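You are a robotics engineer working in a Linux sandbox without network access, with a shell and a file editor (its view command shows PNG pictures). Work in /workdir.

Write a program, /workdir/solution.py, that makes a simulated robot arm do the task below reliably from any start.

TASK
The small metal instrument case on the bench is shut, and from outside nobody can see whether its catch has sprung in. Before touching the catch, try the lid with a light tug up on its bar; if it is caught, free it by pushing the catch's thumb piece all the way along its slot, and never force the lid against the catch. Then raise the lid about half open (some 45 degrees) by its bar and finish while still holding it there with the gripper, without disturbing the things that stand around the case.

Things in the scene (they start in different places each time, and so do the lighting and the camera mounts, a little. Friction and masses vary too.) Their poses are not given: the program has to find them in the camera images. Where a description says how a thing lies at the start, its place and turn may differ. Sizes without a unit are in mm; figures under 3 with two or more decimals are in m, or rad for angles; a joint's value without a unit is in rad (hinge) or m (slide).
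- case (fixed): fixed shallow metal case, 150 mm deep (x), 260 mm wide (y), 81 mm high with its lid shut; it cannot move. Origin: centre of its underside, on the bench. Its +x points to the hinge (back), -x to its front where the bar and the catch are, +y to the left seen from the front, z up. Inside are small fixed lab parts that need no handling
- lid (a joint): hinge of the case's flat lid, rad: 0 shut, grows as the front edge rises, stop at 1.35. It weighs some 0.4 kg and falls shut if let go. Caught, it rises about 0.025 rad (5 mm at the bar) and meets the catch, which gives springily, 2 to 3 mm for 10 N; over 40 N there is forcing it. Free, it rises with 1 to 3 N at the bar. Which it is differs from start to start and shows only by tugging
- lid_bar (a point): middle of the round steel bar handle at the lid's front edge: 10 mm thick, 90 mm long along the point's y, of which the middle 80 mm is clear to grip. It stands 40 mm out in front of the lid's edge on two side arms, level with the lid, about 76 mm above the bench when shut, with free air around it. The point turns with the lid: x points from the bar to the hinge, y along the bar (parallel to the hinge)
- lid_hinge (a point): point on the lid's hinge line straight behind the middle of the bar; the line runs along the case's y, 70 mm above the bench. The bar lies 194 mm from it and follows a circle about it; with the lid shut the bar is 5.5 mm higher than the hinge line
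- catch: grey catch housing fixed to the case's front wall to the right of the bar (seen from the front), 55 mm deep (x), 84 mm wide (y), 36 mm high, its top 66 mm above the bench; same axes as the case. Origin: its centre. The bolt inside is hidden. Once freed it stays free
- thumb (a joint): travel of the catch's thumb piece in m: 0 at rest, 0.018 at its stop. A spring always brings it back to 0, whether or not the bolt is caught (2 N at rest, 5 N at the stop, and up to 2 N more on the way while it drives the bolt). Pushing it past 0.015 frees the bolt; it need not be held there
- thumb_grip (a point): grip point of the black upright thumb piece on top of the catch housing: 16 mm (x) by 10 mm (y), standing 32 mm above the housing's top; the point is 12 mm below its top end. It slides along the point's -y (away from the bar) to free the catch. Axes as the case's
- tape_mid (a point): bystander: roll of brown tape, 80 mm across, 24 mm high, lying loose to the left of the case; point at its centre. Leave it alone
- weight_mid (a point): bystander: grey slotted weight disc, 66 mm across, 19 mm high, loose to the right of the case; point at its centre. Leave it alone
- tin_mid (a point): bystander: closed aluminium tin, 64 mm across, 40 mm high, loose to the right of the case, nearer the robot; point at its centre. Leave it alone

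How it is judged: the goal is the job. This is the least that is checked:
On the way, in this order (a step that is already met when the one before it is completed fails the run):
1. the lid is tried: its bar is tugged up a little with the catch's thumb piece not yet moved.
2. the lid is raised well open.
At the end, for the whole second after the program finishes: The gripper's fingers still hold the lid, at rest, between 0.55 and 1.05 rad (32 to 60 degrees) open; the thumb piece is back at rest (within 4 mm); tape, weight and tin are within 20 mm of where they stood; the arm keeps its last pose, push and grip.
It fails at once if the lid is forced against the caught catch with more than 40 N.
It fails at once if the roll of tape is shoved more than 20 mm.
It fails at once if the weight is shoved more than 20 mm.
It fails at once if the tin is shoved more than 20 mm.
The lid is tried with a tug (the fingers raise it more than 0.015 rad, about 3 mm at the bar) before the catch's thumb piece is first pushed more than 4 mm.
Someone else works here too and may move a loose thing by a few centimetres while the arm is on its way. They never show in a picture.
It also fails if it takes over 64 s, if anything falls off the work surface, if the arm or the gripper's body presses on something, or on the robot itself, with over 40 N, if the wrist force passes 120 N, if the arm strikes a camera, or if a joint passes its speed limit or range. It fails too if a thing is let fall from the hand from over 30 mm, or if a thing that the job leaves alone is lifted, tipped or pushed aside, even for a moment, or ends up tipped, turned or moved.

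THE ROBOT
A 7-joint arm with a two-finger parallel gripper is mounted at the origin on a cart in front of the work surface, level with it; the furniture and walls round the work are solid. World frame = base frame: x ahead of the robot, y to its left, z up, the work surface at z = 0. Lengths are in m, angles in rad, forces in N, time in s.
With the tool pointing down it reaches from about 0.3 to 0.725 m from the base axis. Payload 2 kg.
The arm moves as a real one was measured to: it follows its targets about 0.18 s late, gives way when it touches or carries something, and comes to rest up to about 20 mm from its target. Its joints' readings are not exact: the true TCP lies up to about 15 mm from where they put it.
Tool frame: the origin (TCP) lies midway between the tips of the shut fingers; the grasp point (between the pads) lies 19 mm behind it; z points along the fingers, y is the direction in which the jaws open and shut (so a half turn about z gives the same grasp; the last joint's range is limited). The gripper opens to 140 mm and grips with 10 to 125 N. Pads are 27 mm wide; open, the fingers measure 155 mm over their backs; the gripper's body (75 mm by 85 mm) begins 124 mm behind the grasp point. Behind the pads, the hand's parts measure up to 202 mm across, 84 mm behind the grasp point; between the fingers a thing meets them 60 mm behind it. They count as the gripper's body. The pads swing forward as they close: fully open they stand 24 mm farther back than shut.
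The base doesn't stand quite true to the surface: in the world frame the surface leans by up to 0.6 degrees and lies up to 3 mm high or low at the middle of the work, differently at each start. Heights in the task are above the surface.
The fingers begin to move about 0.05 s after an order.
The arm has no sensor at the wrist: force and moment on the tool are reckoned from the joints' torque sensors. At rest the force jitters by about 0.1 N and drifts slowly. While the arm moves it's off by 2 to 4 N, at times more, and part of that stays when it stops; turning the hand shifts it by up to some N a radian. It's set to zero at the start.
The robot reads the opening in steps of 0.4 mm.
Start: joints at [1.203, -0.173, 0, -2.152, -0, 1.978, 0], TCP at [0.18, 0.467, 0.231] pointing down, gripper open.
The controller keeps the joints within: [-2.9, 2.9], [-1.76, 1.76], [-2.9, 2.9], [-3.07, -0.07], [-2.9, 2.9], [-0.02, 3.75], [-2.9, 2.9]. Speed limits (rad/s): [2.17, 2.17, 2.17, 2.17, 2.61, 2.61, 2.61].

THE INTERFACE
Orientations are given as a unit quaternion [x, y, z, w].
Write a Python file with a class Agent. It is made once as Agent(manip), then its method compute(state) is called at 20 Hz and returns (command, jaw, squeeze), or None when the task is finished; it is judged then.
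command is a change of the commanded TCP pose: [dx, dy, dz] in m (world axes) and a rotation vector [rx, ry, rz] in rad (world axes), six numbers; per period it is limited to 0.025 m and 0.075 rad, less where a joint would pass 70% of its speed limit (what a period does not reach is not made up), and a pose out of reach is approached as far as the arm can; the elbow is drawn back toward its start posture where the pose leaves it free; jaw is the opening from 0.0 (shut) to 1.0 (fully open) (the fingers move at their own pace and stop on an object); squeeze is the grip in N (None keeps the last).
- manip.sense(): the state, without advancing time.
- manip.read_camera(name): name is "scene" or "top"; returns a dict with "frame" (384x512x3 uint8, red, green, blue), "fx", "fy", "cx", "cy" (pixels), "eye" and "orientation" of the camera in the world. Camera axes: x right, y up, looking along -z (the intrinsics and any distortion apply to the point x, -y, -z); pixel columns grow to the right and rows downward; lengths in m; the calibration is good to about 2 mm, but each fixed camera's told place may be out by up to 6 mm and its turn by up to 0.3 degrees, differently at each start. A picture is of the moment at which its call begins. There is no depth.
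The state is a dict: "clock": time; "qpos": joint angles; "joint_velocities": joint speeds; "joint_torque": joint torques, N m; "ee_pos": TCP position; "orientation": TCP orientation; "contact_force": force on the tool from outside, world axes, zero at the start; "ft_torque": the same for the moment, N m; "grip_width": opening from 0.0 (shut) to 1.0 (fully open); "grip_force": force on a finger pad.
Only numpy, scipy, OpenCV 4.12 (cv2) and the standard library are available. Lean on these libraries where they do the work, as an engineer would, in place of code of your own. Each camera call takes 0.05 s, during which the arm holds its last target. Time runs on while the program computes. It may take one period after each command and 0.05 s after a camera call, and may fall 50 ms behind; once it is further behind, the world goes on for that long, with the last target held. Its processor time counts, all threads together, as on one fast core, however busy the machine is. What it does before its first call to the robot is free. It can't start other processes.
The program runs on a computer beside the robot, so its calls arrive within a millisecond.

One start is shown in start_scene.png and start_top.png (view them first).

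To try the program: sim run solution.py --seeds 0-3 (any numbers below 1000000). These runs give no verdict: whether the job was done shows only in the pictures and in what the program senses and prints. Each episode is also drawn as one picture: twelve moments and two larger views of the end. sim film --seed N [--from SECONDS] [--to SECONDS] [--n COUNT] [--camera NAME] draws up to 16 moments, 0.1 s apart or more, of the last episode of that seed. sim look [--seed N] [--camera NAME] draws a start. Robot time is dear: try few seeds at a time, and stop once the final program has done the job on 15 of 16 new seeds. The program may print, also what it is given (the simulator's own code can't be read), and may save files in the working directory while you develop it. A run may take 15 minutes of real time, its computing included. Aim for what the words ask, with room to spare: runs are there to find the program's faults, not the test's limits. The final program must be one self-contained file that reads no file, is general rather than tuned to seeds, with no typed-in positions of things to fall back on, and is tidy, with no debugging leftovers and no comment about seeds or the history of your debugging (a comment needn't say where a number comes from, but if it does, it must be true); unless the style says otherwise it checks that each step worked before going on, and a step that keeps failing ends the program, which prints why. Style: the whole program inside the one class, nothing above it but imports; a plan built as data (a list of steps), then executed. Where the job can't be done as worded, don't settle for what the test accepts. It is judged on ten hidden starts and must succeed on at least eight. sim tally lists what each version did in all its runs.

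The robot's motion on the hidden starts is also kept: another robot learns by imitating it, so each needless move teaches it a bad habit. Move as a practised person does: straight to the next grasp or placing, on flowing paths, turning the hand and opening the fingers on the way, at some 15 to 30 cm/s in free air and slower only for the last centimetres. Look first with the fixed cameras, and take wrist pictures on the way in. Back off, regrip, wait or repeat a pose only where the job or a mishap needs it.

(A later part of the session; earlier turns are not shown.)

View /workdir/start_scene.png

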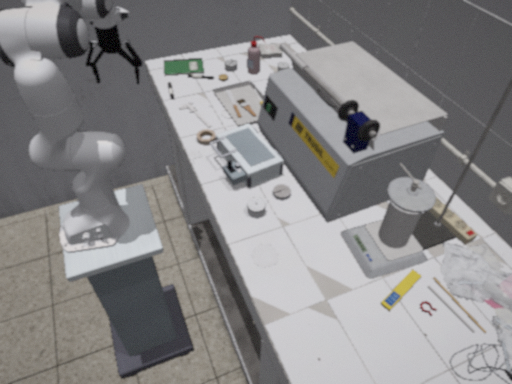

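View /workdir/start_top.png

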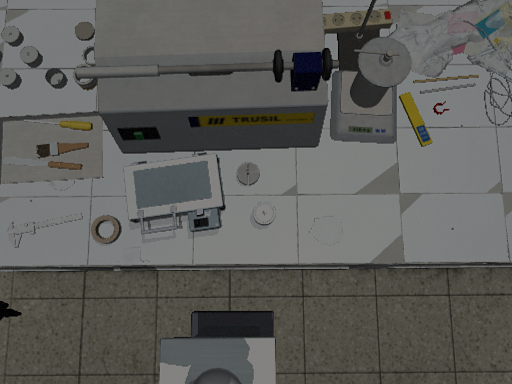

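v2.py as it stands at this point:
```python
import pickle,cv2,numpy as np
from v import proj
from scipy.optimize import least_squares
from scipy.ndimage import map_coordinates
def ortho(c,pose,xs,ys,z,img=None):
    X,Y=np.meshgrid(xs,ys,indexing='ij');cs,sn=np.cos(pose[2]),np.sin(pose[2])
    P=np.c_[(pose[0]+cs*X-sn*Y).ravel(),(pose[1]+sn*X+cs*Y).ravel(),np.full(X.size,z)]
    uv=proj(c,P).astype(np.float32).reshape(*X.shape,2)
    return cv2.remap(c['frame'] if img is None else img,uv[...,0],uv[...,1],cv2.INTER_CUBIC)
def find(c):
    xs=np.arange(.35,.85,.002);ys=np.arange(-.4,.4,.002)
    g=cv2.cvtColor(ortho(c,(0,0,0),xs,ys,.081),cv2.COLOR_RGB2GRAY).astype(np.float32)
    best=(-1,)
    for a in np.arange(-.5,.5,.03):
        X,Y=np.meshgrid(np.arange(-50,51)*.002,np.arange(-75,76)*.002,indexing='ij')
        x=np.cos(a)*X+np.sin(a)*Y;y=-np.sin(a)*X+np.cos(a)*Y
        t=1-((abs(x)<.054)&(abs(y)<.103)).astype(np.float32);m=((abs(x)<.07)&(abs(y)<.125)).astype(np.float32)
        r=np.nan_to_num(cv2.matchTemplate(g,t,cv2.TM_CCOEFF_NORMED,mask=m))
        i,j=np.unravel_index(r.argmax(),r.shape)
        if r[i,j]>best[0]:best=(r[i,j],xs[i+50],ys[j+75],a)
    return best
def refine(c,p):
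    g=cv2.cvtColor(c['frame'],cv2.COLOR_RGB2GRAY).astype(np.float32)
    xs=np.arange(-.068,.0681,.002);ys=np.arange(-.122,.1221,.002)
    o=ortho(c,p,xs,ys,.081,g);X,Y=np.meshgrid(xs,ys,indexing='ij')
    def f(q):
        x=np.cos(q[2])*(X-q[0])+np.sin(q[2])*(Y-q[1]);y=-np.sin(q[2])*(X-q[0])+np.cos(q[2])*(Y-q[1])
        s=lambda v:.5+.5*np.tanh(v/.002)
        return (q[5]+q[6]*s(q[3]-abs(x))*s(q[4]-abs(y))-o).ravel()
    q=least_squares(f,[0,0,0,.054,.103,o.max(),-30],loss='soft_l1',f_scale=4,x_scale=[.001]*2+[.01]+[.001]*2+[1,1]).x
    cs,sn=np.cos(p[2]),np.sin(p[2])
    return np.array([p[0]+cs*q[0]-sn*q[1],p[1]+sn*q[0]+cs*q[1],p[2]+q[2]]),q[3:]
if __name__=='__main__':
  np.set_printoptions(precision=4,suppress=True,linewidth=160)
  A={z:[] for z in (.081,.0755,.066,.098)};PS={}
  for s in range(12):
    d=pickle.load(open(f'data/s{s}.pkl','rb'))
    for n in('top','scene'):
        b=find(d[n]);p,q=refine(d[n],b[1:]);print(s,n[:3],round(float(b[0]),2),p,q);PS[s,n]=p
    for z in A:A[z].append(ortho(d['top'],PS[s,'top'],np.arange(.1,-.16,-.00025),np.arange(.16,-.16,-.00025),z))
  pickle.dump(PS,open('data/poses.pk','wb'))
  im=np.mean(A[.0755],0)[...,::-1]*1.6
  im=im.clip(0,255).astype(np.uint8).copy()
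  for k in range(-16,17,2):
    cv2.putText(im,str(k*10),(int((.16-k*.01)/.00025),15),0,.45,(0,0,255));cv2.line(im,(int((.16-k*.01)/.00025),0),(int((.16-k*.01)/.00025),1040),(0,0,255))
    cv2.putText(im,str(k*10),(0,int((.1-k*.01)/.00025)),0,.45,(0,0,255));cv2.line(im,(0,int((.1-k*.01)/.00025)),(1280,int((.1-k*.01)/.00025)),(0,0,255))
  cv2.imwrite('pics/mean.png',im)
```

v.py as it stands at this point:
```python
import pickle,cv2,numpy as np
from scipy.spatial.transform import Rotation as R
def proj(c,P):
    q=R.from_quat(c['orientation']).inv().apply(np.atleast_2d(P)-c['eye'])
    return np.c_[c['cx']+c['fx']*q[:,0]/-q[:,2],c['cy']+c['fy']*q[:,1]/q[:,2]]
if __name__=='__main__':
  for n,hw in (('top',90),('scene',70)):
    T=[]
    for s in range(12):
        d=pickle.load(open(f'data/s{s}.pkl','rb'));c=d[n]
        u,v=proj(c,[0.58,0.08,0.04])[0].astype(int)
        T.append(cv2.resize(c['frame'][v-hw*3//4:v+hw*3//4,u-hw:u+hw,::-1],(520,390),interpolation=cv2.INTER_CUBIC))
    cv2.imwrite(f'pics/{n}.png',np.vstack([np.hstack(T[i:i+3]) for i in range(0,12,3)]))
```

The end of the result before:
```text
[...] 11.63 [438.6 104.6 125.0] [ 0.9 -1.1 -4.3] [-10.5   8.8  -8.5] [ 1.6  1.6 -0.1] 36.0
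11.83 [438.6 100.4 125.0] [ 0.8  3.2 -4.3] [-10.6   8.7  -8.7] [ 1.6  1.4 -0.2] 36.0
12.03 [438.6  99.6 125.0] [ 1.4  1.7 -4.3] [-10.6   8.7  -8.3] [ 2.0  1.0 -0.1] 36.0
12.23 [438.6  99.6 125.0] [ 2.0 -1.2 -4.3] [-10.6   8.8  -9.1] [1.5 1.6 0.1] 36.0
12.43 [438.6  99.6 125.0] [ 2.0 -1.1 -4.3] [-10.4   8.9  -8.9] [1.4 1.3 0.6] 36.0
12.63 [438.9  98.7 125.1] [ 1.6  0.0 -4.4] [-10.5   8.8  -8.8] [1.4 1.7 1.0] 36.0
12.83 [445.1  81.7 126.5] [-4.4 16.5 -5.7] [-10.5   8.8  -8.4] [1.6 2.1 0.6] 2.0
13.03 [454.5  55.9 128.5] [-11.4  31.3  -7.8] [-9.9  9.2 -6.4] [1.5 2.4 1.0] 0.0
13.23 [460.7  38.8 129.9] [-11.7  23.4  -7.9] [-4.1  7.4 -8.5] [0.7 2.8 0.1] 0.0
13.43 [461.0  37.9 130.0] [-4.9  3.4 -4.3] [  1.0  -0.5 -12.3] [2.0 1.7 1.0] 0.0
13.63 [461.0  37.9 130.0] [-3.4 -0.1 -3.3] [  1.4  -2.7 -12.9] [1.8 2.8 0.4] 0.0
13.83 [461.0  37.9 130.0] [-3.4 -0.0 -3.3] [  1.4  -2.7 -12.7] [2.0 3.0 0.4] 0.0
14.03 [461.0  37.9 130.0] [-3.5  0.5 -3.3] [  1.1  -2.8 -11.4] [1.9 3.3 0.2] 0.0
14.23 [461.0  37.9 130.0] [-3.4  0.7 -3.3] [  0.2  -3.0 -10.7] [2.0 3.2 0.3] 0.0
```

```bash
cd /workdir; cat > h.py <<'E'
import pickle,cv2,numpy as np
from v import proj
from scipy.spatial.transform import Rotation as R
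from scipy.optimize import least_squares
np.set_printoptions(precision=1,suppress=True,linewidth=170,floatmode='fixed')
# y0 z0 y1 z1 halfthick halfwidth (mm, z back from tip)
M0=np.array([[21.75,1,21.75,66,3.75,13.5],[26,35,26,80,4,10],[22,82,42,82,5,12],[25,82,14,170,4,15],[42,85,60,165,5,12],[0,160,0,230,37,37.]])
def corners(M):
    out=[]
    for y0,z0,y1,z1,t,w in M:
        d=np.array([y1-y0,z1-z0]);n=np.array([d[1],-d[0]])/np.linalg.norm(d)*t
        for s in(1,-1):
            out.append([[x,s*(p[0]+k*n[0]),-(p[1]+k*n[1])] for p in((y0,z0),(y1,z1)) for k in(1,-1) for x in(w,-w)])
    return np.array(out)*1e-3
def render(c,st,M,o,sh,size,sig,S=8):
    K=corners(M);uv=proj(c,R.from_quat(st['orientation']).apply(K.reshape(-1,3))+st['ee_pos'])-o+sh
    im=np.zeros((size*S,size*S),np.uint8)
    for k in((uv+.5)*S-.5).reshape(-1,8,2):cv2.fillConvexPoly(im,cv2.convexHull(np.round(k*16).astype(np.int32)),255,cv2.LINE_8,4)
    return cv2.GaussianBlur(cv2.resize(im.astype(np.float32)/255,(size,size),interpolation=cv2.INTER_AREA),(0,0),sig)
if __name__=='__main__':
  obs=[]
  for s in range(4):
    D=pickle.load(open(f'data/e{s}.pkl','rb'))
    for i,(n,st,c) in enumerate(D['pics']):
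        if n=='scene' and i//2 in(1,4,5):
            o=(proj(c,st['ee_pos'])[0]-[34,50]).astype(int);g=lambda f:f[o[1]:o[1]+60,o[0]:o[0]+60].mean(2)
            I,B=g(c['frame']),g(D['d'][n]['frame']);obs.append((c,st,o,I,B,np.percentile(I,3)))
  def unp(q):
    M=M0.copy();M[1:]=q[:30].reshape(5,6);return M,q[30],q[31:].reshape(-1,2)
  def f(q,show=False):
    M,sig,sh=unp(q);r=[];T=[]
    for (c,st,o,I,B,dk),d in zip(obs,sh):
        a=render(c,st,M,o,d/3.5,60,sig/5);P=B*(1-a)+dk*a;e=(P-I)/(B.mean()-dk);r.append(e[18:].ravel());T.append(np.vstack([I,P,128+e*200]))
    if show:cv2.imwrite('pics/a.png',cv2.resize(np.hstack(T).clip(0,255),None,fx=2.7,fy=2.7,interpolation=cv2.INTER_CUBIC))
    return np.r_[np.concatenate(r),(q[:30]-M0[1:].ravel())*.01]
  def jac(q):return np.array([(f(q+e*.6)-f(q-e*.6))/1.2 for e in np.eye(len(q))]).T
  q=least_squares(f,np.r_[M0[1:].ravel(),4.5,np.tile([-10,0],len(obs))],jac,loss='soft_l1',f_scale=.1,max_nfev=15).x
  M,sig,sh=unp(q);print(M,sig/5,sh.reshape(4,-1));f(q,True);np.save('data/M.npy',M)
E
time python h.py
```

View /workdir/pics/a.png

```text
[[ 21.8   1.0  21.8  66.0   3.8  13.5]
 [ 27.9  46.8  18.2 104.9   1.5  10.8]
 [ 31.3  70.5  33.4  68.2  -8.2   9.8]
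 [ 26.7  66.3  10.3 174.9   3.1  13.1]
 [ 42.7  71.1  53.2 165.1  -3.4  11.8]
 [ -0.0 158.0  -0.0 205.7  21.0  35.8]] 1.045488464668844 [[ -9.1  -7.1  -8.6  -8.7  -8.3  -8.9]
 [ -7.2  -2.7  -6.0  -4.8  -5.8  -5.9]
 [-12.4  -4.6 -12.7  -7.9 -12.2  -8.8]
 [ -8.3   4.3  -7.8   1.0  -7.9  -0.8]]
[ WARN:0@14.028] global loadsave.cpp:1063 imwrite_ Unsupported depth image for selected encoder is fallbacked to CV_8U.

real	0m14.341s
user	0m21.759s
sys	0m0.430s
```

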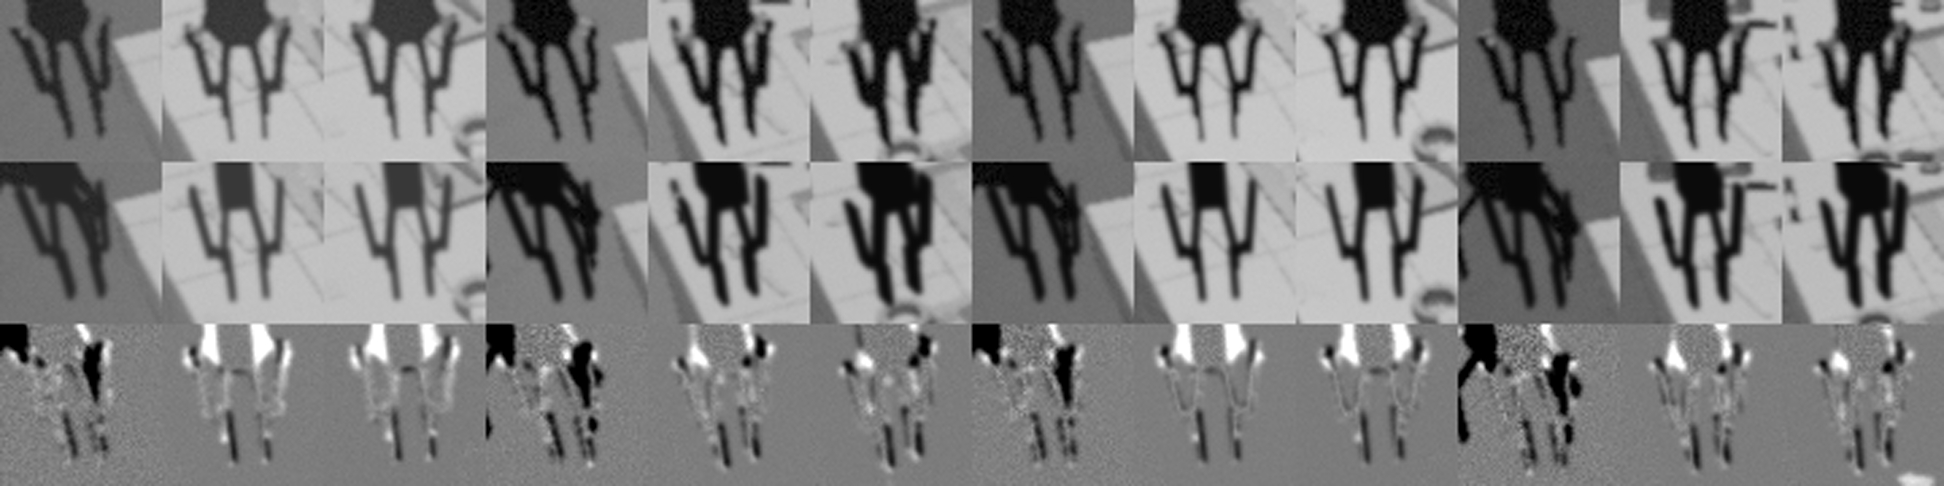

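```bash
cd /workdir; sed -i 's/i\/\/2 in(1,4,5)/i\/\/2 in(4,5)/; s/\[34,50\]/[32,54]/; s/g=lambda f:f\[o\[1\]:o\[1\]+60,o\[0\]:o\[0\]+60\].mean(2)/g=lambda f:255*(f[o[1]:o[1]+60,o[0]:o[0]+60].mean(2)\/255)**GAM/; s/e\[18:\]/e[8:]/; s/^np.set_print/import sys;GAM=float(sys.argv[1]) if len(sys.argv)>1 else 2.2\nnp.set_print/' h.py
sed -i 's/^M0=.*/M0=np.array([[21.75,1,21.75,66,3.75,13.5],[26,35,26,70,3,10],[22,69,42,69,5,12],[26,68,12,165,3,14],[42,71,56,155,4,12],[0,158,0,230,37,37.]])/; s/print(M,/print((f(q)**2).sum(),M,/; s/M=M0.copy();M\[1:\]=q\[:30\].reshape(5,6);/M=M0.copy();M[1:]=q[:30].reshape(5,6);M[0,4:]=q[-2:];/; s/q\[31:\].reshape/q[31:-2].reshape/; s/len(obs))\],jac/len(obs)),3.75,13.5],jac/' h.py; python h.py 1 2>&1; python h.py 2.2 2>&1
```

View /workdir/pics/a.png

```text
[ WARN:0@6.684] global loadsave.cpp:1063 imwrite_ Unsupported depth image for selected encoder is fallbacked to CV_8U.
207.64164659570991 [[ 21.8   1.0  21.8  66.0  -1.8   9.8]
 [ 26.0  35.8  28.0  67.4   2.4   3.8]
 [ 20.4  74.2  38.5  78.4   3.1   6.5]
 [ 27.1  71.8  12.4 159.8   3.7  12.8]
 [ 41.3  75.5  54.6 166.1   3.8  10.3]
 [ -0.0 157.6   0.0 241.3  33.6  12.5]] 1.0931632152163935 [[ -8.0  -3.3  -7.7  -3.6]
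 [ -5.3  -0.3  -5.2  -0.9]
 [-12.4  -2.7 -12.0  -3.3]
 [ -7.5   5.6  -7.5   3.6]]
[ WARN:0@6.252] global loadsave.cpp:1063 imwrite_ Unsupported depth image for selected encoder is fallbacked to CV_8U.
250.72574270862953 [[ 21.8   1.0  21.8  66.0   3.2  11.6]
 [ 26.0  36.4  25.7  79.7   4.6   6.0]
 [ 19.5  73.8  43.6  77.1  10.3   0.3]
 [ 27.2  66.6  11.4 168.4   5.2  14.1]
 [ 41.6  74.8  54.6 166.7   5.4  12.0]
 [  0.0 155.4   0.0 256.5  36.3  11.8]] 0.9492113853103762 [[ -8.2  -4.8  -7.9  -5.0]
 [ -5.5  -0.6  -5.5  -0.9]
 [-12.6  -3.5 -12.2  -4.5]
 [ -7.8   5.1  -7.8   3.5]]
```

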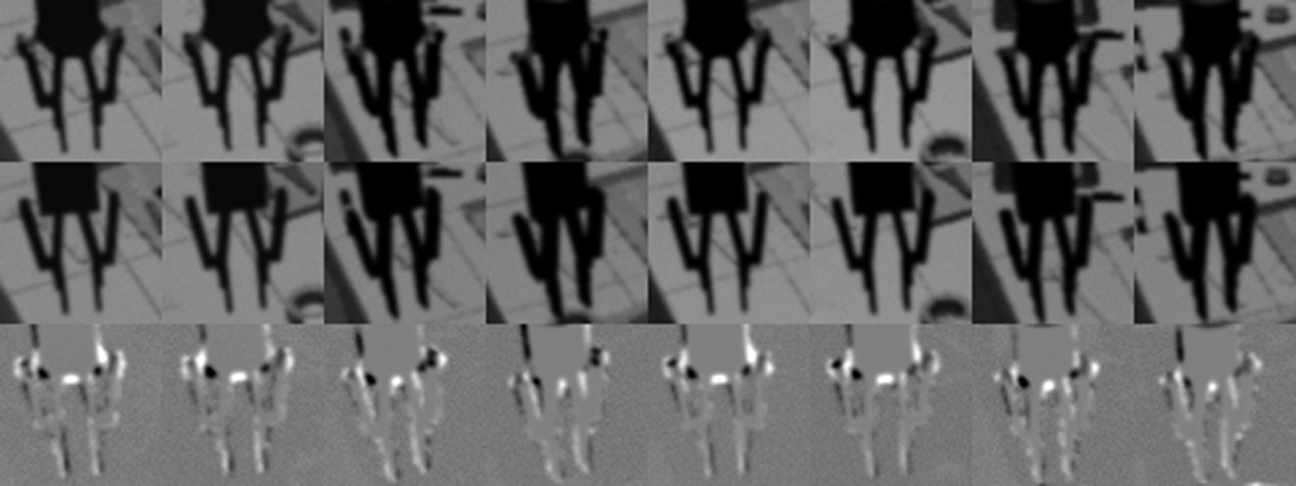

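```bash
cd /workdir; cat > solution.py <<'E'
import cv2
import numpy as np
from scipy.interpolate import BSpline
from scipy.spatial.transform import Rotation


class Agent:
    """Tries the case's lid, frees its catch if need be, and holds the lid half open.

    The hand points down throughout, its jaws across the bar; the round bar turns between the pads.
    Places on the case are in the case's axes, from the bench under the middle of the dark panel
    on its lid. Units: m, rad, N, s.
    """

    # The case.
    LID_TOP = 0.081
    PANEL_HALF = (0.0535, 0.1035)
    RIM_HALF = (0.068, 0.124)
    BAR = np.array([-0.119, 0.050, 0.0755])
    BAR_TO_HINGE = np.array([0.194, 0.0, -0.0055])
    THUMB = np.array([-0.1145, -0.0555, 0.082])  # at the height for the fingertips
    THUMB_HALF_WIDTH = 0.005
    THUMB_TRAVEL = 0.018
    OPEN_ANGLE = np.radians(45)

    # The hand.
    HAND_DOWN = Rotation.from_matrix([[0, 1, 0], [1, 0, 0], [0, 0, -1]])
    FULL_OPENING = 0.140
    BAR_OPENING = 0.036  # puts the inner finger midway between bar and lid
    PAD_HALF_WIDTH = 0.0135
    GRASP_DEPTH = 0.019
    SQUEEZE = 30.0
    # One half of the hand's outline at BAR_OPENING, as slabs, in mm: both ends (out from the
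    # tool's axis, back from the fingertips), half thickness, half width.
    HAND_SLABS = (
        ((21, 1), (21, 68), 2, 10.5),
        ((26, 36), (27, 72), 3, 6),
        ((20, 74), (40, 77), 4, 7),
        ((27, 70), (12, 160), 4, 13),
        ((41.5, 75), (55, 165), 4, 11),
    )

    # Motion and touch.
    PERIOD = 0.05
    LAG = 0.2
    MAX_STEP = 0.024
    MAX_TURN = 0.06
    ACCELERATION = 0.6
    TRIM_GAIN = 2.5
    CLEAR_HEIGHT = 0.112  # fingertips pass over the bar and the thumb piece
    BUMP_FORCE = 12.0
    CAUGHT_FORCE = 9.0
    FREE_RISE = 0.014
    THUMB_STOP_FORCE = 13.0
    LIFT_FORCE_LIMIT = 20.0
    MAX_TRIES = 3

    def __init__(self, manip):
        cv2.setNumThreads(1)
        self.manip = manip
        self.state = None
        self.hand_corners = self.slab_corners()
        self.panel_templates = {yaw: self.panel_template(0.004, yaw, (25, 37))
                                for yaw in np.arange(-0.7, 0.71, 0.05)}
        self.opening = self.FULL_OPENING
        self.caught = False
        self.steps = self.execute(self.build_plan())

    def compute(self, state):
        self.state = state
        return next(self.steps, None)

    # ---- The plan ----

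    def build_plan(self):
        """Each step returns None, or why it failed; the plan then resumes at its 'redo' step."""
        return [
            dict(name="find the case", do=self.find_case, redo="find the case"),
            dict(name="reach the bar", do=self.reach_bar, redo="reach the bar"),
            dict(name="grip the bar", do=self.grip_bar, redo="reach the bar"),
            dict(name="try the lid", do=self.try_lid, redo="reach the bar"),
            dict(name="let go", do=self.let_go, redo="let go", if_caught=True),
            dict(name="push the thumb piece", do=self.push_thumb, redo="push the thumb piece",
                 if_caught=True),
            dict(name="return to the bar", do=self.return_to_bar, redo="reach the bar",
                 if_caught=True),
            dict(name="grip the bar again", do=self.grip_bar, redo="reach the bar", if_caught=True),
            dict(name="ease the lid up", do=self.ease_lid_up, redo="let go", if_caught=True),
            dict(name="raise the lid", do=self.raise_lid, redo="raise the lid"),
        ]

    def execute(self, plan):
        self.target = self.state["ee_pos"].copy()
        self.target_turn = Rotation.from_quat(self.state["orientation"])
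        self.trim = np.zeros(3)
        self.trail = [(self.state["clock"], *self.target)]
        names = [step["name"] for step in plan]
        failures = dict.fromkeys(names, 0)
        index = 0
        while index < len(plan):
            step = plan[index]
            index += 1
            if step.get("if_caught") and not self.caught:
                continue
            problem = yield from step["do"]()
            if problem:
                failures[step["name"]] += 1
                print(f"Could not {step['name']}: {problem}.")
                if failures[step["name"]] == self.MAX_TRIES:
                    print(f"Giving up after {self.MAX_TRIES} tries.")
                    return
                index = names.index(step["redo"])
        print(f"Holding the lid {np.degrees(self.lid_angle()):.0f} degrees open.")

    # ---- The steps ----

    def find_case(self):
        self.first_views = {name: self.manip.read_camera(name) for name in ("top", "scene")}
        poses = {name: self.locate_panel(view) for name, view in self.first_views.items()}
        yield self.command(self.trail[-1][1:])
        if any(pose is None for pose in poses.values()):
            return "the lid's panel is not seen by both cameras"
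        gap = poses["top"] - poses["scene"]
        if np.linalg.norm(gap[:2]) > 0.03 or abs(gap[2]) > 0.05:
            return "the cameras disagree on where it is"
        x, y, yaw = (poses["top"] + poses["scene"]) / 2
        self.axes = Rotation.from_euler("z", yaw)
        self.origin = np.array([x, y, 0.0])
        self.origin_seen = {name: np.r_[pose[:2], 0.0] for name, pose in poses.items()}
        self.origin_estimate = self.origin.copy()
        self.sightings = []

    def reach_bar(self):
        """Flies to the bar, sighting the hand on the way, and goes down with a finger either side."""
        grasp = self.BAR - [0, 0, self.GRASP_DEPTH]
        self.opening = self.BAR_OPENING
        if self.tip()[2] < self.CLEAR_HEIGHT:
            yield from self.glide([self.above(self.tip(), 0.17)], 0.15)
        looks = [0.24, 0.18, 0.13]  # distances from the grasp

        def look_at_hand():
            if looks and np.linalg.norm(self.tip() - grasp) < looks[0]:
                looks.pop(0)
                self.sight_hand("scene")

        path = [self.above(grasp, 0.17), self.above(grasp, 0.11), grasp]
        return (yield from self.descend(path, 0.28, look_at_hand))

    def grip_bar(self):
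        self.opening = 0.0
        for _ in range(20):
            yield self.command(self.trail[-1][1:])
            if self.holds_bar():
                self.grasp = self.tip()
                self.force_at_grasp = self.force()
                return None
        return f"the fingers closed to {self.width() * 1000:.0f} mm"

    def try_lid(self):
        """Tugs the bar up until it either meets the catch or has plainly risen past it."""
        def pull():
            return self.force_at_grasp[2] - self.force()[2]

        def decided():
            return pull() > self.CAUGHT_FORCE or self.tip()[2] - self.grasp[2] > self.FREE_RISE

        arc = [self.on_arc(angle) for angle in (0.1, 0.2, 0.3)]
        felt = yield from self.glide(arc, 0.03, until=decided, trim_axes=(0, 0, 0))
        if not self.holds_bar():
            return "the bar slipped out"
        if not felt:
            return "the bar neither rose nor resisted"
        self.caught = pull() > self.CAUGHT_FORCE
        print("The lid is caught." if self.caught else "The lid is free.")

    def let_go(self):
        """Sets the lid back down and opens the fingers."""
        yield from self.glide([self.grasp], 0.08, trim_axes=(0, 0, 0))
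        self.opening = self.BAR_OPENING
        for _ in range(20):
            yield self.command(self.trail[-1][1:])
            if self.width() > self.BAR_OPENING / 2:
                return None
        return "the fingers do not open"

    def push_thumb(self):
        """Comes down between bar and thumb piece and pushes it, with shut fingers, to its stop."""
        touch = self.THUMB + [0, self.THUMB_HALF_WIDTH + self.PAD_HALF_WIDTH, 0]
        beside = touch + [0, 0.012, 0]
        stop = touch - [0, self.THUMB_TRAVEL, 0]

        def shut_when_clear():
            if self.tip()[2] > self.BAR[2] + 0.02:
                self.opening = 0.0

        path = [self.above(self.tip(), 0.125), self.above(beside, 0.125), beside]
        problem = yield from self.descend(path, 0.16, shut_when_clear)
        if problem:
            return problem
        unloaded = self.force()[1]
        stopped = yield from self.glide(
            [stop - [0, 0.035, 0]], 0.04, trim_axes=(1, 0, 1),
            until=lambda: self.force()[1] - unloaded > self.THUMB_STOP_FORCE)
        if not stopped:
            return "the fingers met no stop"
        if self.tip()[1] - stop[1] > 0.012:
            return "the fingers were stopped short"

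    def return_to_bar(self):
        """Lets the thumb piece spring back and goes over to the bar."""
        grasp = self.BAR - [0, 0, self.GRASP_DEPTH]
        back = self.tip() + [0, 0.028, 0.005]

        def open_when_clear():
            if self.tip()[2] > self.BAR[2] + 0.02:
                self.opening = self.BAR_OPENING

        path = [back, self.above(back + [0, 0.005, 0], 0.125), self.above(grasp, 0.125), grasp]
        return (yield from self.descend(path, 0.16, open_when_clear))

    def ease_lid_up(self):
        problem = yield from self.try_lid()
        return problem or ("it is still caught" if self.caught else None)

    def raise_lid(self):
        def overloaded():
            return np.linalg.norm(self.force() - self.force_at_grasp) > self.LIFT_FORCE_LIMIT

        start = self.lid_angle(self.to_case(self.trail[-1][1:]))
        arc = [self.on_arc(angle) for angle in np.linspace(start, self.OPEN_ANGLE, 12)[1:]]
        if not self.holds_bar():
            return "the bar is not in the fingers"
        blocked = yield from self.glide(arc, 0.15, until=overloaded, trim_axes=(0, 0, 0))
        yield from self.come_to_rest()
        if blocked:
            return "it resists"
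        if not self.holds_bar():
            return "the bar slipped out"
        if abs(self.lid_angle() - self.OPEN_ANGLE) > 0.15:
            return f"it stands at {self.lid_angle():.2f} rad"

    # ---- The robot's state, in the case's frame ----

    def to_case(self, point):
        return self.axes.apply(point - self.origin, inverse=True)

    def tip(self):
        return self.to_case(self.state["ee_pos"])

    def force(self):
        return self.axes.apply(self.state["contact_force"], inverse=True)

    def width(self):
        return self.state["grip_width"] * self.FULL_OPENING

    def holds_bar(self):
        return 0.005 < self.width() < 0.014 and self.state["grip_force"] > self.SQUEEZE / 3

    def on_arc(self, angle):
        """Where the fingertips are when they hold the lid open by this angle."""
        swung = Rotation.from_euler("y", angle).apply(self.BAR_TO_HINGE)
        return self.grasp + self.BAR_TO_HINGE - swung

    def lid_angle(self, tip=None):
        x, _, z = (self.tip() if tip is None else tip) - self.grasp - self.BAR_TO_HINGE
        return np.arctan2(z, -x) - np.arctan2(-self.BAR_TO_HINGE[2], self.BAR_TO_HINGE[0])

    @staticmethod
    def above(point, height):
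        return np.array([point[0], point[1], height])

    # ---- Motion ----

    def command(self, point, turn=None):
        """One period's command toward a world point (plus the trim) and, if given, orientation."""
        self.trail.append((self.state["clock"], *point))
        move = point + self.trim - self.target
        move *= self.MAX_STEP / max(np.linalg.norm(move), self.MAX_STEP)
        spin = np.zeros(3) if turn is None else (turn * self.target_turn.inv()).as_rotvec()
        spin *= self.MAX_TURN / max(np.linalg.norm(spin), self.MAX_TURN)
        self.target = self.target + move
        self.target_turn = Rotation.from_rotvec(spin) * self.target_turn
        return np.r_[move, spin], self.opening / self.FULL_OPENING, self.SQUEEZE

    def update_trim(self, axes):
        """Integrates away the arm's tracking error along the chosen axes of the case."""
        times, *track = np.array(self.trail[-20:]).T
        due, before = (np.array([np.interp(self.state["clock"] - lag, times, c) for c in track])
                       for lag in (self.LAG, self.LAG + self.PERIOD))
        error = due - self.state["ee_pos"]
        velocity = (due - before) / self.PERIOD
        # Along the path, at speed, the error is mostly timing.
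        error -= velocity * (error @ velocity) / (velocity @ velocity + 0.04 ** 2)
        error = self.axes.apply(self.axes.apply(error, inverse=True) * axes)
        self.trim = np.clip(self.trim + self.TRIM_GAIN * self.PERIOD * error, -0.025, 0.025)

    def glide(self, points, speed, until=None, slow_end=0.0, trim_axes=(1, 1, 1)):
        """Follows a smooth curve guided by case-frame points; True if `until` cut it short."""
        controls = np.array([self.to_case(self.trail[-1][1:]), *points])
        degree = min(2, len(points))
        knots = np.r_[[0] * degree, np.linspace(0, 1, len(controls) - degree + 1), [1] * degree]
        curve = BSpline(knots, controls, degree)(np.linspace(0, 1, 200))
        along = np.r_[0, np.cumsum(np.linalg.norm(np.diff(curve, axis=0), axis=1))]
        first_turn = self.target_turn
        spin = (self.axes * self.HAND_DOWN * first_turn.inv()).as_rotvec()
        done, pace, then = 0.0, 0.0, self.state["clock"] - self.PERIOD
        while done < along[-1]:
            if until and until():
                return True
            dt, then = min(self.state["clock"] - then, 2 * self.PERIOD), self.state["clock"]
            left = along[-1] - done
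            pace = min(speed, pace + self.ACCELERATION * dt,
                       np.sqrt(0.06 ** 2 + self.ACCELERATION * max(left - slow_end, 0)),
                       np.sqrt(2 * self.ACCELERATION * left))
            done += pace * dt
            self.origin += 0.3 * (self.origin_estimate - self.origin)
            self.update_trim(trim_axes)
            point = self.origin + self.axes.apply([np.interp(done, along, c) for c in curve.T])
            share = min(1.0, done / (0.7 * along[-1]))
            yield self.command(point, Rotation.from_rotvec(share * spin) * first_turn)
        return False

    def descend(self, path, speed, on_the_way):
        """Glides down into a narrow place at the path's end; draws back if the fingers land on something."""
        goal = path[-1]
        unloaded = self.force()[2]

        def bumped():
            on_the_way()
            return self.force()[2] - unloaded > self.BUMP_FORCE

        hit = yield from self.glide(path, speed, until=bumped, slow_end=0.025)
        for _ in range(20):
            if hit or bumped():
                yield from self.glide([self.above(self.tip(), 0.125)], 0.15, trim_axes=(0, 0, 0))
                return "the fingers landed on something"
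            if np.linalg.norm(self.tip() - goal) < 0.004:
                return None
            self.update_trim((1, 1, 1))
            yield self.command(self.trail[-1][1:])
        return "the arm did not get there"

    def come_to_rest(self):
        for _ in range(20):
            yield self.command(self.trail[-1][1:])
            if np.abs(self.state["joint_velocities"]).max() < 0.02:
                return

    # ---- Vision ----

    @staticmethod
    def project(view, points):
        x, y, z = Rotation.from_quat(view["orientation"]).apply(points - view["eye"], inverse=True).T
        return np.stack([view["cx"] - view["fx"] * x / z, view["cy"] + view["fy"] * y / z], axis=-1)

    @staticmethod
    def grey(view):
        return cv2.cvtColor(view["frame"], cv2.COLOR_RGB2GRAY).astype(np.float32)

    @staticmethod
    def grid(cell, half_size, yaw):
        """Offsets (x, y) of a turned grid's cells from its middle; rows run along its x."""
        i, j = np.mgrid[-half_size[0]:half_size[0] + 1, -half_size[1]:half_size[1] + 1] * cell
        return i * np.cos(yaw) - j * np.sin(yaw), i * np.sin(yaw) + j * np.cos(yaw)

    def panel_template(self, cell, yaw, half_size):
        """The dark panel in the lid's bright rim, and the mask of both."""
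        x, y = np.abs(self.grid(cell, half_size, -yaw))
        outside = np.maximum(x - self.PANEL_HALF[0], y - self.PANEL_HALF[1])
        mask = (x < self.RIM_HALF[0]) & (y < self.RIM_HALF[1])
        return np.tanh(outside / 0.003).astype(np.float32), mask.astype(np.float32)

    def lid_plane(self, view, pose, cell, half_size):
        """The picture resampled on the plane of the shut lid, about a pose (x, y, yaw)."""
        x, y = self.grid(cell, half_size, pose[2])
        points = np.c_[x.ravel() + pose[0], y.ravel() + pose[1], np.full(x.size, self.LID_TOP)]
        pixels = self.project(view, points).reshape(*x.shape, 2).astype(np.float32)
        return cv2.remap(self.grey(view), pixels, None, cv2.INTER_LINEAR)

    def locate_panel(self, view):
        """The panel's (x, y, yaw), searched for over the arm's reach, or None."""
        middle, cell, half_size = np.array([0.56, 0.0, 0.0]), 0.004, np.array([55, 125])
        plane = self.lid_plane(view, middle, cell, half_size)
        matches = []
        for yaw, (template, mask) in self.panel_templates.items():
            scores = cv2.matchTemplate(plane, template, cv2.TM_CCOEFF_NORMED, mask=mask)
            _, score, _, (col, row) = cv2.minMaxLoc(np.nan_to_num(scores, posinf=0, neginf=0))
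            offset = (np.array([row, col]) + np.array(template.shape) // 2 - half_size) * cell
            matches.append((score, *offset, yaw))
        pose = middle + max(matches)[1:]

        cell, half_size, margin = 0.002, np.array([34, 62]), 8
        template, _ = self.panel_template(cell, 0.0, half_size)
        plane = self.lid_plane(view, pose, cell, half_size + margin)
        try:
            score, warp = cv2.findTransformECC(
                template, plane, np.float32([[1, 0, margin], [0, 1, margin]]), cv2.MOTION_EUCLIDEAN,
                (cv2.TERM_CRITERIA_COUNT | cv2.TERM_CRITERIA_EPS, 30, 1e-5), None, 3)
        except cv2.error:
            return None
        shift = ((warp @ np.r_[half_size[::-1], 1])[::-1] - half_size - margin) * cell
        x, y, _ = Rotation.from_euler("z", pose[2]).apply(np.r_[shift, 0])
        return pose + [x, y, np.arctan2(warp[0, 1], warp[0, 0])] if score > 0.7 else None

    def slab_corners(self):
        """The eight corners of each slab of both fingers, in the tool frame."""
        slabs = []
        for start, end, thickness, width in self.HAND_SLABS:
            dy, dz = np.subtract(end, start)
            normal = np.array([dz, -dy]) * thickness / np.hypot(dy, dz)
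            outline = [point + sign * normal for point in (start, end) for sign in (1, -1)]
            slabs += [[(x, side * y, -z) for y, z in outline for x in (width, -width)]
                      for side in (1, -1)]
        return np.array(slabs) / 1000

    def hand_shift(self, view, background, state):
        """How far across the line of sight the fingers are from where the joints put them, or None."""
        zoom, reach = 4, 8
        corners = Rotation.from_quat(state["orientation"]).apply(self.hand_corners.reshape(-1, 3))
        pixels = self.project(view, corners + state["ee_pos"])
        low = np.floor(pixels.min(axis=0)) - 3
        size = (np.ceil(pixels.max(axis=0)) + 4 - low).astype(int)
        outline = np.zeros(size[::-1] * zoom, np.float32)
        for slab in ((pixels - low + 0.5) * zoom - 0.5).reshape(-1, 8, 2):
            cv2.fillConvexPoly(outline, cv2.convexHull(np.int32(np.round(slab * 16))), 1.0, shift=4)
        outline = cv2.GaussianBlur(outline, (0, 0), zoom)

        def window(picture):
            patch = cv2.getRectSubPix(self.grey(picture), size + 2 * reach, low + (size - 1) / 2)
            return cv2.resize(patch, None, fx=zoom, fy=zoom, interpolation=cv2.INTER_CUBIC)

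        # Least squares over all shifts: the picture is the background with the black fingers laid on.
        now, behind = window(view), window(background)
        contrast = behind - np.float32(np.percentile(now, 3))
        seen = cv2.matchTemplate((behind - now) * contrast, outline, cv2.TM_CCORR)
        expected = cv2.matchTemplate(contrast ** 2, outline ** 2, cv2.TM_CCORR)
        col, row = cv2.minMaxLoc(2 * seen - expected)[3]
        du, dv = np.array([col, row]) / zoom - reach
        if max(abs(du), abs(dv)) > reach - 1 or not 0.7 < seen[row, col] / expected[row, col] < 1.6:
            return None
        camera = Rotation.from_quat(view["orientation"])
        depth = -camera.apply(state["ee_pos"] - view["eye"], inverse=True)[2]
        return camera.apply([du * depth / view["fx"], -dv * depth / view["fy"], 0])

    def sight_hand(self, name):
        """Re-estimates where the case is in the arm's own, inexact, coordinates.

        A camera that has seen both hand and case fixes the one against the other across its line
        of sight, whatever its own mounting error; along it the first estimate stands.
        """
        state = self.manip.sense()
        view = self.manip.read_camera(name)
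        shift = self.hand_shift(view, self.first_views[name], state)
        if shift is None:
            return
        ray = state["ee_pos"] - view["eye"]
        across = np.eye(3) - np.outer(ray, ray) / (ray @ ray)
        self.sightings.append((across / 0.002, self.origin_seen[name] - shift))
        first = (np.eye(3) / 0.006, np.mean(list(self.origin_seen.values()), axis=0))
        rows = [first, *self.sightings]
        self.origin_estimate = np.linalg.lstsq(
            np.vstack([weight for weight, _ in rows]),
            np.concatenate([weight @ origin for weight, origin in rows]), rcond=None)[0]
E
cat > t1.py <<'E'
import pickle,time,numpy as np
from solution import Agent
np.set_printoptions(precision=1,suppress=True,linewidth=170,floatmode='fixed')
a=Agent(None);PS=pickle.load(open('data/poses.pk','rb'))
for s in range(12):
    d=pickle.load(open(f'data/s{s}.pkl','rb'));t=time.time()
    print(s,[(a.locate_panel(d[n])-PS[s,n])*1e3 for n in('top','scene')],round(time.time()-t,3))
for s in range(4):
    D=pickle.load(open(f'data/e{s}.pkl','rb'))
    for N in('scene','top'):
      t=time.time();r=[a.hand_shift(c,D['d'][n],st) for n,st,c in D['pics'][2:16 if N=='scene' else 10] if n==N]
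      print(s,N,*[None if x is None else x*1e3 for x in r],round(time.time()-t,3))
E
python t1.py
```

```text
0 [array([-0.0, -0.1, -0.9]), array([-0.1, -0.2,  0.3])] 0.247
1 [array([-0.1,  0.1, -0.5]), array([-0.2, -0.1, -5.9])] 0.24
2 [array([-0.1,  0.1,  0.1]), array([-0.2,  0.2,  2.6])] 0.231
3 [array([-0.2,  0.0,  1.0]), array([-0.4,  0.1, -1.3])] 0.233
4 [array([-0.9,  0.1, 13.7]), array([-0.7, -0.1,  7.0])] 0.232
5 [array([-0.1,  0.2,  0.9]), array([-0.1,  0.0,  0.2])] 0.232
6 [array([-0.1,  0.2,  0.2]), array([-0.1,  0.0, -2.2])] 0.23
7 [array([ 0.0,  0.0, -1.7]), array([-0.3, -0.1, -6.6])] 0.233
8 [array([-0.0, -0.0,  0.1]), array([-0.1,  0.1, -2.4])] 0.231
9 [array([-0.1,  0.0, -0.3]), array([-0.2, -0.3, -0.6])] 0.234
10 [array([-0.1,  0.2,  2.0]), array([-0.3,  0.2,  1.4])] 0.234
11 [array([-0.0,  0.0, -0.5]), array([-0.0,  0.4, -0.8])] 0.235
0 scene [-7.3  7.2  3.7] [-5.6 10.0  7.0] [-6.0  8.5  5.4] [-5.5  8.8  5.9] [-4.9  7.7  5.1] [-4.6  8.2  5.7] [-3.9  8.0  5.8] 0.037
0 top [-2.3 -2.4 -0.4] None None None 0.024
1 scene [-6.7  1.6 -1.3] [-5.5  1.8 -0.6] [-5.1  4.5  2.0] [-4.2  6.2  3.9] [-3.6  7.3  5.2] [-3.0  8.4  6.4] [-2.8  9.2  7.2] 0.03
1 top [-12.3   3.8  -1.7] [-11.4   0.2  -1.6] [-9.6  8.2 -1.4] [-6.8  1.4 -0.9] 0.02
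2 scene [-11.3   5.8   0.7] [-11.3   9.5   4.0] [-11.2   8.6   3.2] [-10.1  10.1   5.0] [-8.9 10.1  5.5] [-8.3  9.1  4.9] [-8.2  9.8  5.6] 0.029
2 top [-3.6  0.1 -0.6] None [-1.1  5.7 -0.1] None 0.02
3 scene [-10.1  -1.7  -5.8] [-9.3 -2.7 -6.4] [-8.9  0.8 -3.0] [-7.8  3.3 -0.2] [-7.3  4.5  1.1] [-7.0  5.0  1.8] [-6.9  5.8  2.5] 0.03
3 top [-9.0 -7.7 -1.5] [-8.0 -7.9 -1.3] [-5.0 -1.8 -0.8] [-2.0 -5.1 -0.3] 0.02
```

```bash
cd /workdir; python - <<'E'
s=open('solution.py').read()
s=s.replace("RIM_HALF = (0.068, 0.124)","RIM_HALF = (0.065, 0.120)").replace("np.array([34, 62]), 8","np.array([32, 59]), 8")
s=s.replace("""        ((41.5, 75), (55, 165), 4, 11),
""","""        ((41.5, 75), (55, 165), 4, 11),
        ((0, 155), (0, 230), 34, 13),
""")
s=s.replace("""        zoom, reach = 4, 8
        corners = Rotation.from_quat(state["orientation"]).apply(self.hand_corners.reshape(-1, 3))
        pixels = self.project(view, corners + state["ee_pos"])
        low = np.floor(pixels.min(axis=0)) - 3
        size = (np.ceil(pixels.max(axis=0)) + 4 - low).astype(int)
""","""        zoom, reach = 4, 8
        corners = self.hand_corners.reshape(-1, 3)
        pixels = self.project(view, Rotation.from_quat(state["orientation"]).apply(corners) + state["ee_pos"])
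        fingers = pixels[corners[:, 2] > -0.1]
        low = np.floor(fingers.min(axis=0)) - 5
        size = (np.ceil(fingers.max(axis=0)) + 6 - low).astype(int)
""")
s=s.replace("""        col, row = cv2.minMaxLoc(2 * seen - expected)[3]
""","""        change = cv2.matchTemplate((behind - now) ** 2, np.ones_like(outline), cv2.TM_CCORR)
        col, row = cv2.minMaxLoc(change - 2 * seen + expected)[2]
""")
open('solution.py','w').write(s)
E
python t1.py
```

```text
0 [array([ 0.2, -0.2, -1.2]), array([ 0.1, -0.2, -0.2])] 0.226
1 [array([0.1, 0.2, 0.4]), array([-0.0, -0.0, -0.9])] 0.225
2 [array([ 0.2,  0.0, -0.6]), array([0.2, 0.2, 1.0])] 0.224
3 [array([ 0.2,  0.1, -1.0]), array([-0.1,  0.2, -0.8])] 0.223
4 [array([-0.0,  0.1,  1.1]), array([-0.0,  0.2, -0.0])] 0.221
5 [array([0.1, 0.2, 1.0]), array([0.1, 0.0, 0.9])] 0.224
6 [array([ 0.1,  0.2, -1.4]), array([ 0.1,  0.1, -1.1])] 0.222
7 [array([ 0.2,  0.1, -1.9]), array([ 0.0, -0.0, -0.7])] 0.224
8 [array([ 0.1,  0.0, -0.3]), array([ 0.0,  0.1, -0.2])] 0.227
9 [array([ 0.1,  0.1, -1.1]), array([-0.1, -0.2,  1.6])] 0.228
10 [array([ 0.3,  0.1, -0.4]), array([ 0.0,  0.2, -0.4])] 0.227
11 [array([ 0.1, -0.1,  0.5]), array([0.0, 0.4, 0.2])] 0.228
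0 scene [-7.9  6.0  2.3] [-7.7  5.8  2.3] [-7.4  5.6  2.2] [-6.6  6.6  3.4] [-5.7  6.1  3.3] [-5.7  6.0  3.3] [-5.8  6.1  3.3] 0.034
0 top [-2.3 -3.6 -0.4] [-3.0 -6.1 -0.5] None None 0.024
1 scene [-7.0  1.0 -2.0] [-6.3 -0.0 -2.6] [-6.2  2.2 -0.6] [-5.3  3.9  1.4] [-4.9  4.4  2.0] [-3.8  4.6  2.6] [-3.6  5.3  3.3] 0.032
1 top [-11.7   0.8  -1.6] [-11.9   1.4  -1.6] [-12.1   4.5  -1.7] None 0.021
2 scene [-12.2   6.2   0.7] [-12.7   6.4   0.6] [-12.3   6.2   0.6] [-11.2   7.8   2.5] [-9.9  7.8  3.1] [-9.0  7.4  3.0] [-9.2  7.6  3.1] 0.032
2 top [-3.6 -1.1 -0.6] [-4.4 -4.2 -0.8] None None 0.022
3 scene [-10.6  -3.0  -7.2] [-10.5  -3.0  -7.1] [-9.9 -1.7 -5.7] [-9.0  0.2 -3.6] [-8.5  1.4 -2.2] [-8.2  2.0 -1.6] [-7.7  1.1 -2.2] 0.031
3 top [-9.1 -8.9 -1.5] [-9.2 -8.5 -1.5] [-8.7 -4.9 -1.4] None 0.021
```

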